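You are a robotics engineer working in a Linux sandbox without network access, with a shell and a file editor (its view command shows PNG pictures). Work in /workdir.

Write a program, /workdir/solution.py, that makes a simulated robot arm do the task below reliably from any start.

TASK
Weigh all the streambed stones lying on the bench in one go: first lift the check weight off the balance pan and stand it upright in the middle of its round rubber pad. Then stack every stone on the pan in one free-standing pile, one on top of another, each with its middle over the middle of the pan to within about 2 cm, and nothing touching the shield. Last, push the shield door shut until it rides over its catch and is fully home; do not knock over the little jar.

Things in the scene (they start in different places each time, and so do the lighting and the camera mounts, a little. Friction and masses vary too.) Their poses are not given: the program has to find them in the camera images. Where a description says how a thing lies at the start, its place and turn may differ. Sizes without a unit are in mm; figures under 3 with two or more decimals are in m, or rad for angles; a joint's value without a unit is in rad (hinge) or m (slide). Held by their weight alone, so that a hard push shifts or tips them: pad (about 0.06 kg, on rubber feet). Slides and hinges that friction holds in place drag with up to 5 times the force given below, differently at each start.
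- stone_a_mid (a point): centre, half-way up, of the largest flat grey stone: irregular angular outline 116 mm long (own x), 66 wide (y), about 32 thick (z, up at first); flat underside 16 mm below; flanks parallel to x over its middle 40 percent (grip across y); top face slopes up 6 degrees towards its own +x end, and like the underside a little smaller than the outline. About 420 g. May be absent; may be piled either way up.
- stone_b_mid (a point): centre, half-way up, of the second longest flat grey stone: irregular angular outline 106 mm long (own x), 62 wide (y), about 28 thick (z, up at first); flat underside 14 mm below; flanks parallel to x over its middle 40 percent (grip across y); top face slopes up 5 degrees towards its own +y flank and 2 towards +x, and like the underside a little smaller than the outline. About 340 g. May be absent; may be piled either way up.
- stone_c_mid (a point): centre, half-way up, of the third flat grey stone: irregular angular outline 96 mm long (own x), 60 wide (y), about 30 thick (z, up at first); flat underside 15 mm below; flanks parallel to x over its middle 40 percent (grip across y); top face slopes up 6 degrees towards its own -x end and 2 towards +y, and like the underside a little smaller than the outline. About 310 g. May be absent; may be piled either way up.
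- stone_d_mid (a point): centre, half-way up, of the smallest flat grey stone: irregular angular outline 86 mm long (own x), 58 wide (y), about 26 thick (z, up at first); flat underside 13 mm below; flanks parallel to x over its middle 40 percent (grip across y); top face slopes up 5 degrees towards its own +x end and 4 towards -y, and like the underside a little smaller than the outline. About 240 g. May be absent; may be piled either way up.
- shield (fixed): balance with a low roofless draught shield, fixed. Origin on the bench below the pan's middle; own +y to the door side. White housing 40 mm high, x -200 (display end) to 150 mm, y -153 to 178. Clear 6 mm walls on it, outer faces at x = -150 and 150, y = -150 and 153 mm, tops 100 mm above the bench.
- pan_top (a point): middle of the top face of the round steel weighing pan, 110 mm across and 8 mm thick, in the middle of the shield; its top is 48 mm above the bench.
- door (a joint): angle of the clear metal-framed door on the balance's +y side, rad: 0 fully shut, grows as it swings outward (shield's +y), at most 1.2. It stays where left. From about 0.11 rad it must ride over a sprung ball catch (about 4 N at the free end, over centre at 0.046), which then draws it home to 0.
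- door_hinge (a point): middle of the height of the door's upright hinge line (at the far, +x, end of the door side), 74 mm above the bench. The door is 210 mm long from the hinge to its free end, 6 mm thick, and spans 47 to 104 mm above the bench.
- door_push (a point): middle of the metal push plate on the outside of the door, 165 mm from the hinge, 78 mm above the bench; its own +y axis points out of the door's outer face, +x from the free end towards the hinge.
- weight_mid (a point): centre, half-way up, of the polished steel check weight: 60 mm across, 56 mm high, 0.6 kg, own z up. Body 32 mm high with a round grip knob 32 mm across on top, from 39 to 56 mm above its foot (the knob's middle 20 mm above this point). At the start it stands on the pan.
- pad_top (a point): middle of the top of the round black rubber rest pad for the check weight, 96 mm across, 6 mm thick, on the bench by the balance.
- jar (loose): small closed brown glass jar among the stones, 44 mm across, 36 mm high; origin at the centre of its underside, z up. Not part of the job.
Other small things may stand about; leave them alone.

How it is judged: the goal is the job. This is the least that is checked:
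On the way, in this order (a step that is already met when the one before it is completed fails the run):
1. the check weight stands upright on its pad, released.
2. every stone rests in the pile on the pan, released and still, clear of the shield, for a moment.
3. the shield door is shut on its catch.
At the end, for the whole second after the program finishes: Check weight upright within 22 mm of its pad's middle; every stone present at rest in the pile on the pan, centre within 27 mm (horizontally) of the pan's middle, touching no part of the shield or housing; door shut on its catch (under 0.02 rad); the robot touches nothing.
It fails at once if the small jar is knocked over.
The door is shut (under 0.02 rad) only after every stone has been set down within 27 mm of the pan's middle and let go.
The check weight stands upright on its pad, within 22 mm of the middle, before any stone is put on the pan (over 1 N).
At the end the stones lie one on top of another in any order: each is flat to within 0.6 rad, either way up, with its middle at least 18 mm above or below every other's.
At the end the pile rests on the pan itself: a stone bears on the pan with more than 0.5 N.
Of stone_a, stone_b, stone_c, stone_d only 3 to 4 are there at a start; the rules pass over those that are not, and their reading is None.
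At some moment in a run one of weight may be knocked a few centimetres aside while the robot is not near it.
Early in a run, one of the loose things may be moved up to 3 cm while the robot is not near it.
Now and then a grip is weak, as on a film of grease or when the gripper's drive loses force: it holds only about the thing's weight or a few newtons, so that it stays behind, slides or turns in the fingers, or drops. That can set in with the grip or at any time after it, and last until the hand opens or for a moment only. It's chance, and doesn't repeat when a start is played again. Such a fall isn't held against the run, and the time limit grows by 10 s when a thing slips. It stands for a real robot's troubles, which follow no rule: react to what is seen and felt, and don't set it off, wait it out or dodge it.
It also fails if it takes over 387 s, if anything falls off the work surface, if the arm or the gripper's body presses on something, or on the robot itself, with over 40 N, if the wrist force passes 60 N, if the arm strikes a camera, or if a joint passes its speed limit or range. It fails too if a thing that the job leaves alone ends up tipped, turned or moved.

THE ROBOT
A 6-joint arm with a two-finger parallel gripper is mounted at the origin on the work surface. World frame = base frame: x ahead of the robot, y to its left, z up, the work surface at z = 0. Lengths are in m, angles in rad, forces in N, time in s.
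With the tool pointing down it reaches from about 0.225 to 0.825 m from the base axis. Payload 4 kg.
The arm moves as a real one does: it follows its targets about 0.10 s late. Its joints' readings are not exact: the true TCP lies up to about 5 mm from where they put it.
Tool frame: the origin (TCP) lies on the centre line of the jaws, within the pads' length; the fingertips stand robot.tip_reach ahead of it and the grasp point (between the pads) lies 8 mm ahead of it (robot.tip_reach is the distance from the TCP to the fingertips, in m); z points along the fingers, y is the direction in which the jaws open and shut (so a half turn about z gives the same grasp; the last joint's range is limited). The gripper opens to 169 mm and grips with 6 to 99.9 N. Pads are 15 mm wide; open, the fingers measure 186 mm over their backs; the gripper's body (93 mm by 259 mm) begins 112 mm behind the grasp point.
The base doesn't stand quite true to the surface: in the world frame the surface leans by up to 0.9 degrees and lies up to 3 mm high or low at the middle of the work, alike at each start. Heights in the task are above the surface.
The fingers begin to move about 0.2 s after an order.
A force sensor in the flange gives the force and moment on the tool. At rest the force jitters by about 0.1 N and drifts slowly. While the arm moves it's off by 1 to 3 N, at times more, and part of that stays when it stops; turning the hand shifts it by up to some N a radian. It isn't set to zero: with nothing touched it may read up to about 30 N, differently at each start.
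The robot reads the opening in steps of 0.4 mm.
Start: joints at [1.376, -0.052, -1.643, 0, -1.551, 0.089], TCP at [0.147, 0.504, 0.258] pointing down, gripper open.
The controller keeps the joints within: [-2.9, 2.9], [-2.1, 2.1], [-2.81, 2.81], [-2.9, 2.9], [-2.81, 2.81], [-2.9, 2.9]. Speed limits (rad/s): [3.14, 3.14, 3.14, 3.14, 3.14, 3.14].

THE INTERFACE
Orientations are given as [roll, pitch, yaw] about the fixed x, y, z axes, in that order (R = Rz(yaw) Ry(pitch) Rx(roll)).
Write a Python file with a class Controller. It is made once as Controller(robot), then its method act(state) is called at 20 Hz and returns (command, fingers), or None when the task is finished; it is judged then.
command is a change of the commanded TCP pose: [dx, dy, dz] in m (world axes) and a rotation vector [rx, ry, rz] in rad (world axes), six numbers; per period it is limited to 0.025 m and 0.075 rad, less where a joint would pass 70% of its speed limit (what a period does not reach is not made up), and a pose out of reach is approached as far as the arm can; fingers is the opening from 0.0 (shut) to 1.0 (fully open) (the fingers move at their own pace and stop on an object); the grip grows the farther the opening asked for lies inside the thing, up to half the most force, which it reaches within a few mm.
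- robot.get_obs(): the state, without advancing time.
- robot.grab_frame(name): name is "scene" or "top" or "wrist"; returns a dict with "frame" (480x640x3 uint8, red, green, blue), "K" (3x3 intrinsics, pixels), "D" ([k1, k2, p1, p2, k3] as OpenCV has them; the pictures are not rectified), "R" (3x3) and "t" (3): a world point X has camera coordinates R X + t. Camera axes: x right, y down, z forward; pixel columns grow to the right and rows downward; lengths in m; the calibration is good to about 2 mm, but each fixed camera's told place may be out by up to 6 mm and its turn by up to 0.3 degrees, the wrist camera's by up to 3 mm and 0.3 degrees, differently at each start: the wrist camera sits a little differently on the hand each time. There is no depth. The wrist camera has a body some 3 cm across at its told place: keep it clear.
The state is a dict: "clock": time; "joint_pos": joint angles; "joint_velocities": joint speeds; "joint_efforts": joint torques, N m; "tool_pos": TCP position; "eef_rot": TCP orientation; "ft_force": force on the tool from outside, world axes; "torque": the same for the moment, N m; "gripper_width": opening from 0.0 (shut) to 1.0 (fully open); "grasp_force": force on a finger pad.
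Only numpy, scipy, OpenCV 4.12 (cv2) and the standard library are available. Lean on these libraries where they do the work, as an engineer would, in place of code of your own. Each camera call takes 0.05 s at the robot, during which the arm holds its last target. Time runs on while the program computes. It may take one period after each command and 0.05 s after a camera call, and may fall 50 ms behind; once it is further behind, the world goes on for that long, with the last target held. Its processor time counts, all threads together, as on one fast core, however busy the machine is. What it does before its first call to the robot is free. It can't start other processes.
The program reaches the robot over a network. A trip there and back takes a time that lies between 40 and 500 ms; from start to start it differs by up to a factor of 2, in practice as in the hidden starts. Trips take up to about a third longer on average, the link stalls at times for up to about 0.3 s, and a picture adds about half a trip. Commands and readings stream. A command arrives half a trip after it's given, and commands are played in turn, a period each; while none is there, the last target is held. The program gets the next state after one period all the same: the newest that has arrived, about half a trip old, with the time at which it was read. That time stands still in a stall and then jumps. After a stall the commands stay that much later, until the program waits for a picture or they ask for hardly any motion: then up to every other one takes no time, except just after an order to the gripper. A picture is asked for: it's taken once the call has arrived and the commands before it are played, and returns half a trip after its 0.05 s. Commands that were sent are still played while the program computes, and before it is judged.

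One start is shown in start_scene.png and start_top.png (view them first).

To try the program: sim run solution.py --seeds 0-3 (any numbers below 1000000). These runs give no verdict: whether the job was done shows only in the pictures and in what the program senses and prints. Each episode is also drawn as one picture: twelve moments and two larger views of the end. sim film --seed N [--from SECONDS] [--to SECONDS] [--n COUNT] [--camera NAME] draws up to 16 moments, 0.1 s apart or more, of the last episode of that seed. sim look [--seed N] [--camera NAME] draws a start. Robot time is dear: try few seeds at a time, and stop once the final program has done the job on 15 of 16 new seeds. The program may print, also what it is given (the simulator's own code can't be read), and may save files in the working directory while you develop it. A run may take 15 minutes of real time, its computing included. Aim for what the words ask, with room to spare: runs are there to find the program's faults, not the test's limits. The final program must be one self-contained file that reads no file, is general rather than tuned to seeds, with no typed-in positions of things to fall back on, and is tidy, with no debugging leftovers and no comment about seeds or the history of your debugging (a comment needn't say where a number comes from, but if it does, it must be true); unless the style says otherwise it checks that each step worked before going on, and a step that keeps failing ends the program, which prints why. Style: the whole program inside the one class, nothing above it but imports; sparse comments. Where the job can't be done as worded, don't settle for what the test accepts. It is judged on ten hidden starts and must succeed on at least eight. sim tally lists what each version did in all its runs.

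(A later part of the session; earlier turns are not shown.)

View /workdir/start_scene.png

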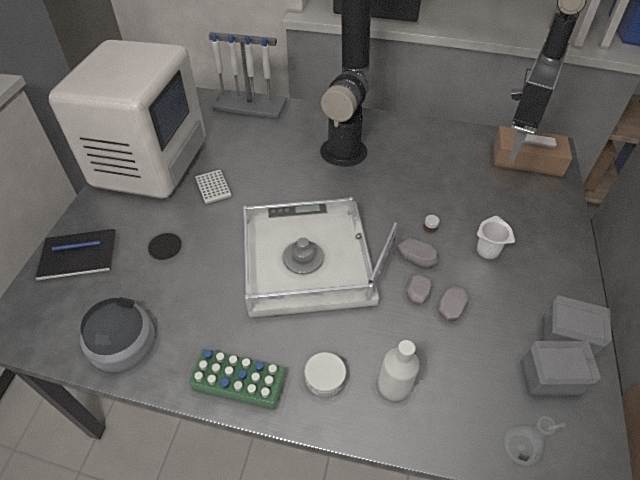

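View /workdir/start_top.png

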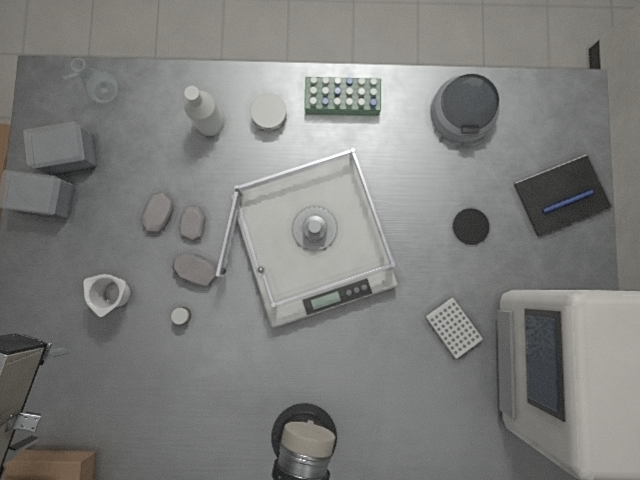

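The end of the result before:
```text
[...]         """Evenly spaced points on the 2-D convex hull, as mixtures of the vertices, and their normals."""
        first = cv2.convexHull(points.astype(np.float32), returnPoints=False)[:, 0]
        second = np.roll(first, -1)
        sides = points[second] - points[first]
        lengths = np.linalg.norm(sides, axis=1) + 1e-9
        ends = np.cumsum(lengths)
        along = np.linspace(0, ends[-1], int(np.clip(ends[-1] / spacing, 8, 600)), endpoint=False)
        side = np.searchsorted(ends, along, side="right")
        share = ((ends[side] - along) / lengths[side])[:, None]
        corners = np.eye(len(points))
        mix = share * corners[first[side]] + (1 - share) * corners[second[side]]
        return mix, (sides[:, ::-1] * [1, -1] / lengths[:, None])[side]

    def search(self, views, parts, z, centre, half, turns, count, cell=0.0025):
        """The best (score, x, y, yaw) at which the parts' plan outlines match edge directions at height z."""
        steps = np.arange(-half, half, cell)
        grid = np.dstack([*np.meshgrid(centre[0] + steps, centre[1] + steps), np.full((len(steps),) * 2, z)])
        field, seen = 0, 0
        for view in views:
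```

```bash
cd /workdir && sim run solution.py --seeds 100-103
```

```text
seed 100: ran (204.78 s, 5.01 s of it while the program computed)
  peaks (forces smoothed over 0.04 s; joint_speed as a share of its limit): {'wrist_N': 11.18, 'joint_speed': 0.4}
  printed:
    The grip is weak; gripping again.
    Done: 4 stones in the pile, door at 0.002 rad.
seed 101: ran (184.52 s, 4.96 s of it while the program computed)
  peaks (forces smoothed over 0.04 s; joint_speed as a share of its limit): {'wrist_N': 10.21, 'joint_speed': 0.46}
  printed:
    24 s, park_weight: the load slipped out of the fingers
    Done: 3 stones in the pile, door at 0.002 rad.
seed 102: ran (215.57 s, 4.8 s of it while the program computed)
  peaks (forces smoothed over 0.04 s; joint_speed as a share of its limit): {'wrist_N': 11.01, 'joint_speed': 0.4}
  printed:
    Done: 4 stones in the pile, door at 0.002 rad.
seed 103: ran (228.26 s, 5.05 s of it while the program computed)
  peaks (forces smoothed over 0.04 s; joint_speed as a share of its limit): {'wrist_N': 24.33, 'joint_speed': 0.55}
  printed:
    Done: 3 stones in the pile, door at 0.004 rad.
seed 100 drawn, picture: /workdir/pics/film_70_100.png
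seed 101 drawn, picture: /workdir/pics/film_70_101.png
seed 102 drawn, picture: /workdir/pics/film_70_102.png
seed 103 drawn, picture: /workdir/pics/film_70_103.png
4 run
```

View /workdir/pics/film_70_100.png

View /workdir/pics/film_70_101.png

View /workdir/pics/film_70_102.png

View /workdir/pics/film_70_103.png

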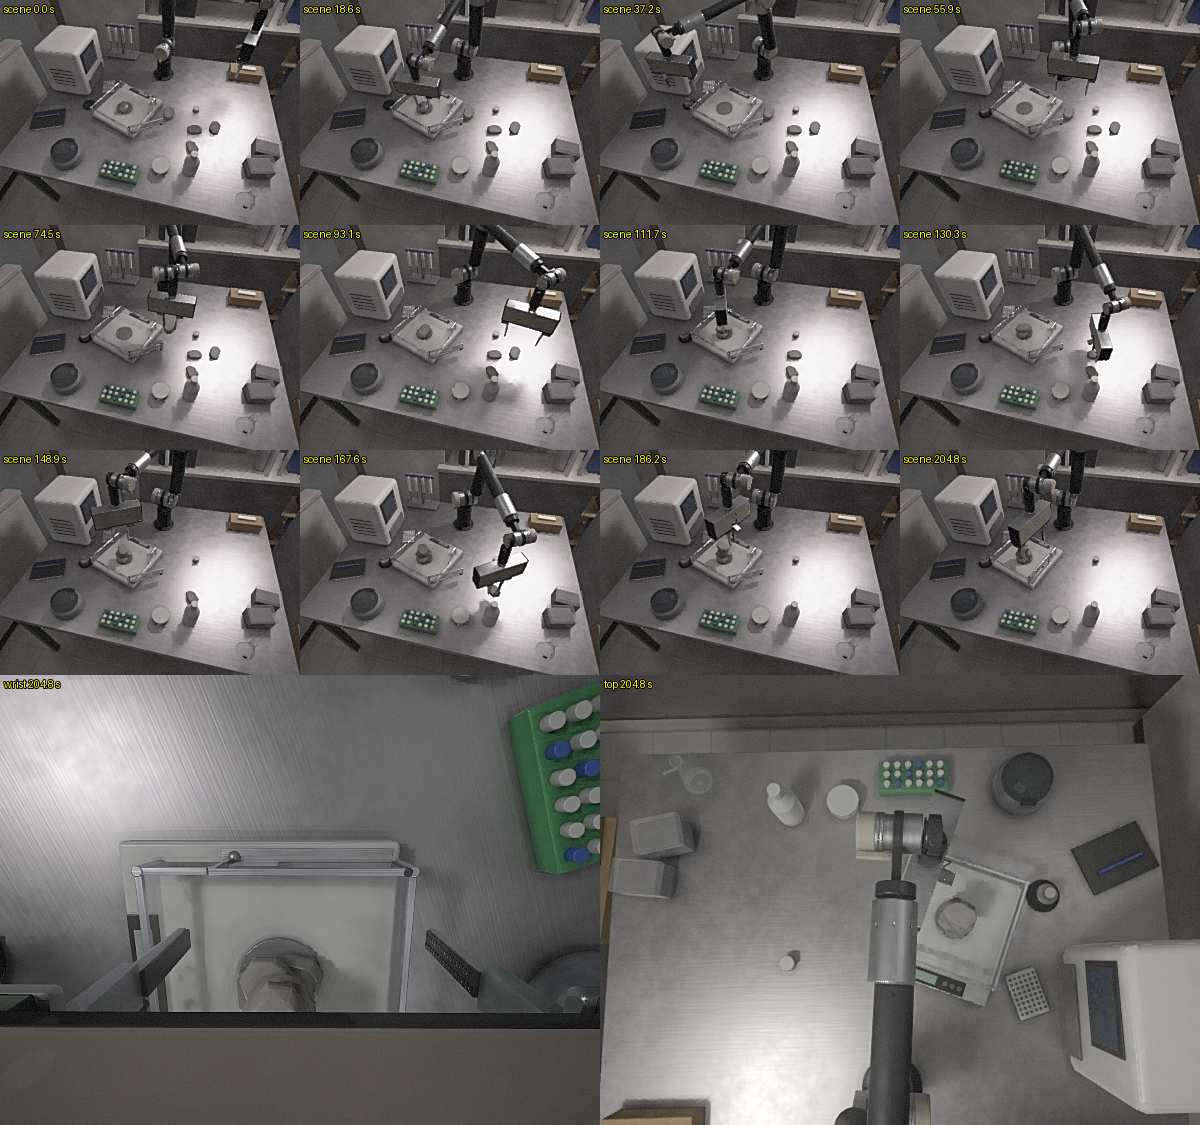

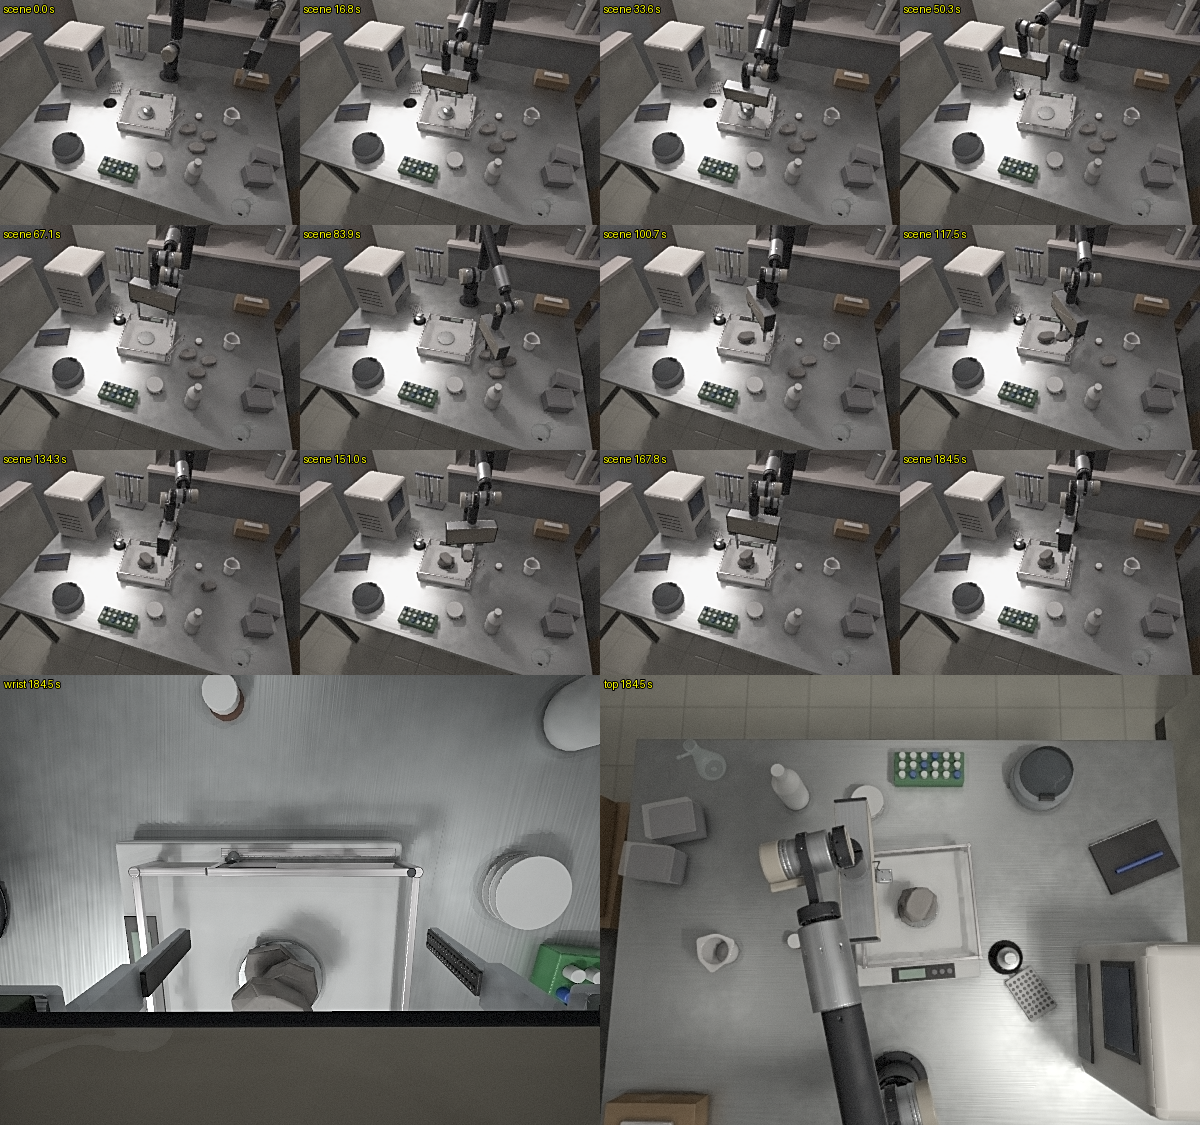

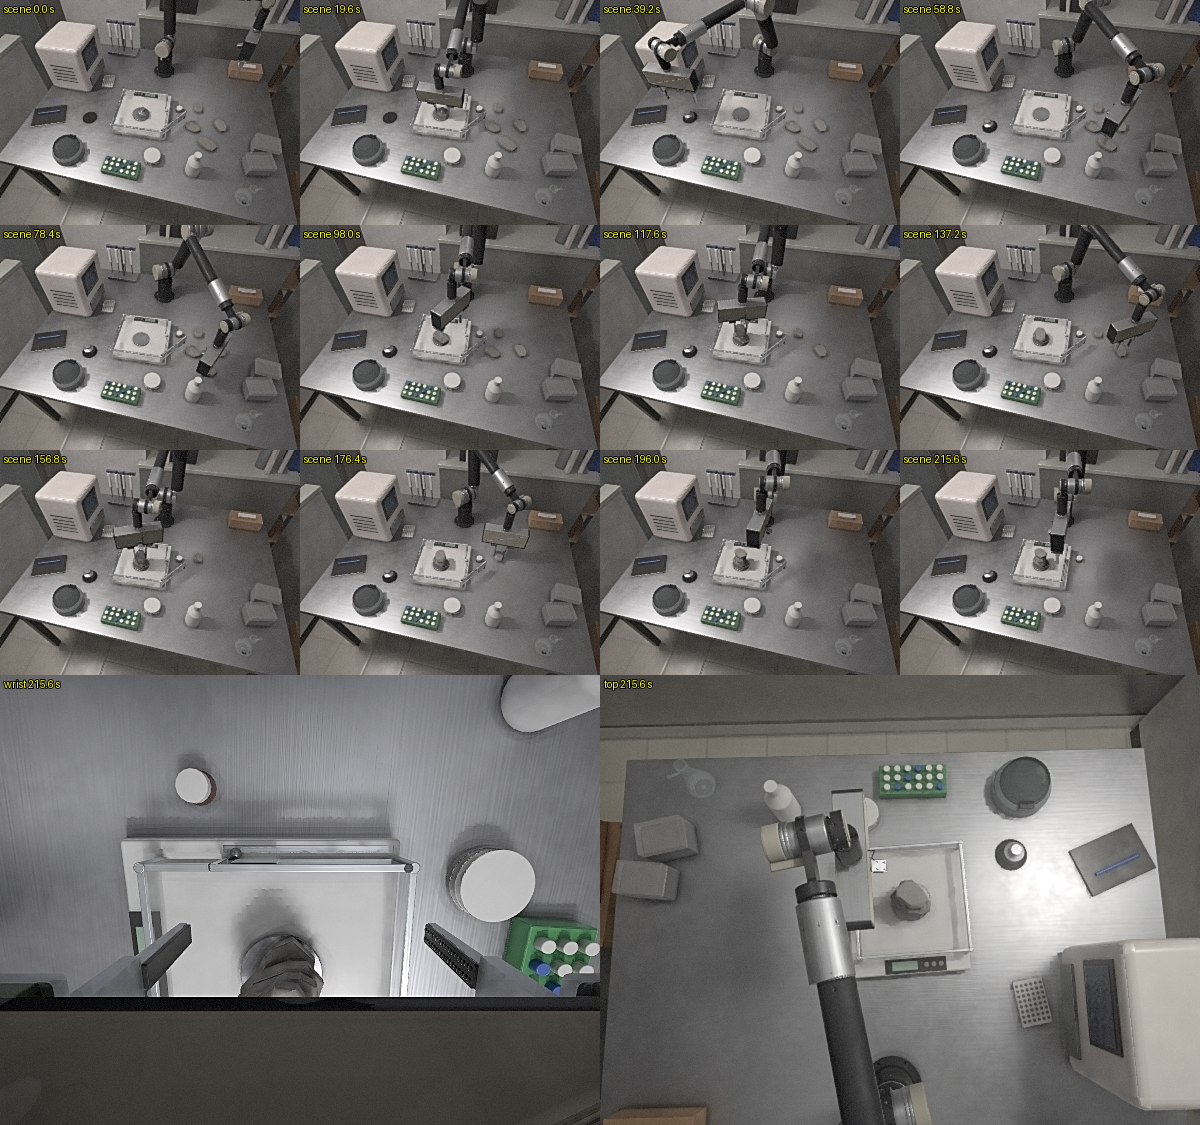

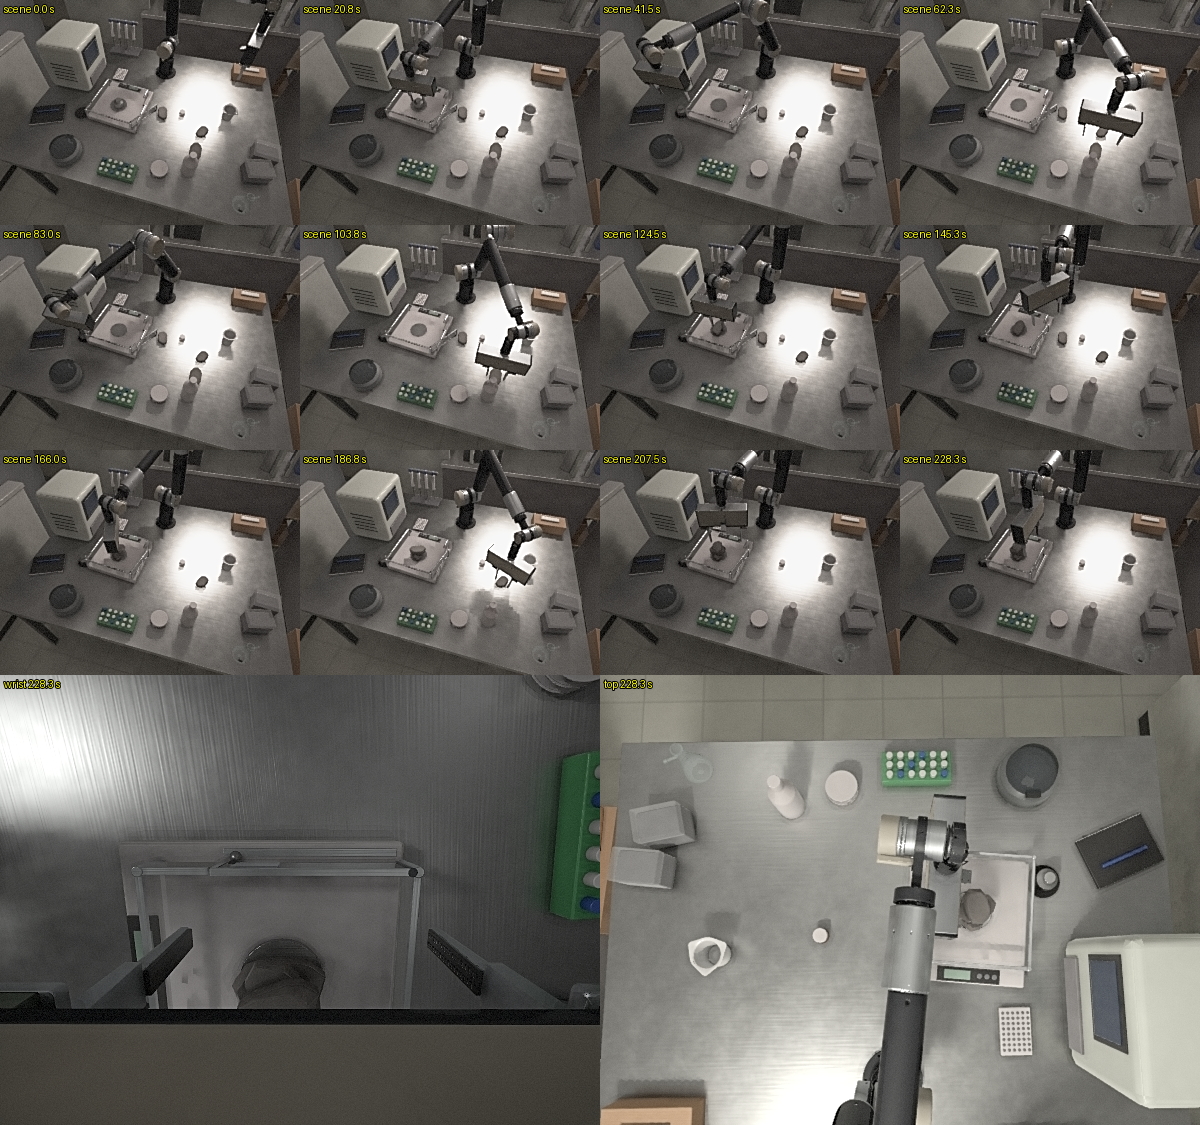

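```bash
cd /workdir && sim run solution.py --seeds 104-107
```

```text
seed 104: ran (209.54 s, 4.82 s of it while the program computed)
  peaks (forces smoothed over 0.04 s; joint_speed as a share of its limit): {'wrist_N': 10.36, 'joint_speed': 0.4}
  printed:
    Done: 3 stones in the pile, door at 0.002 rad.
seed 105: ran (244.8 s, 6.88 s of it while the program computed)
  peaks (forces smoothed over 0.04 s; joint_speed as a share of its limit): {'wrist_N': 18.46, 'joint_speed': 0.49}
  printed:
    186 s, pile_stones: the load slipped out of the fingers
    Done: 4 stones in the pile, door at 0.002 rad.
seed 106: ran (194.52 s, 5.48 s of it while the program computed)
  peaks (forces smoothed over 0.04 s; joint_speed as a share of its limit): {'wrist_N': 9.69, 'joint_speed': 0.49}
  printed:
    Done: 3 stones in the pile, door at 0.004 rad.
seed 107: ran (172.22 s, 4.32 s of it while the program computed)
  peaks (forces smoothed over 0.04 s; joint_speed as a share of its limit): {'wrist_N': 10.48, 'joint_speed': 0.5}
  printed:
    Done: 3 stones in the pile, door at 0.001 rad.
seed 104 drawn, picture: /workdir/pics/film_74_104.png
seed 105 drawn, picture: /workdir/pics/film_74_105.png
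seed 106 drawn, picture: /workdir/pics/film_74_106.png
seed 107 drawn, picture: /workdir/pics/film_74_107.png
4 run
```

View /workdir/pics/film_74_104.png

View /workdir/pics/film_74_105.png

View /workdir/pics/film_74_106.png

View /workdir/pics/film_74_107.png

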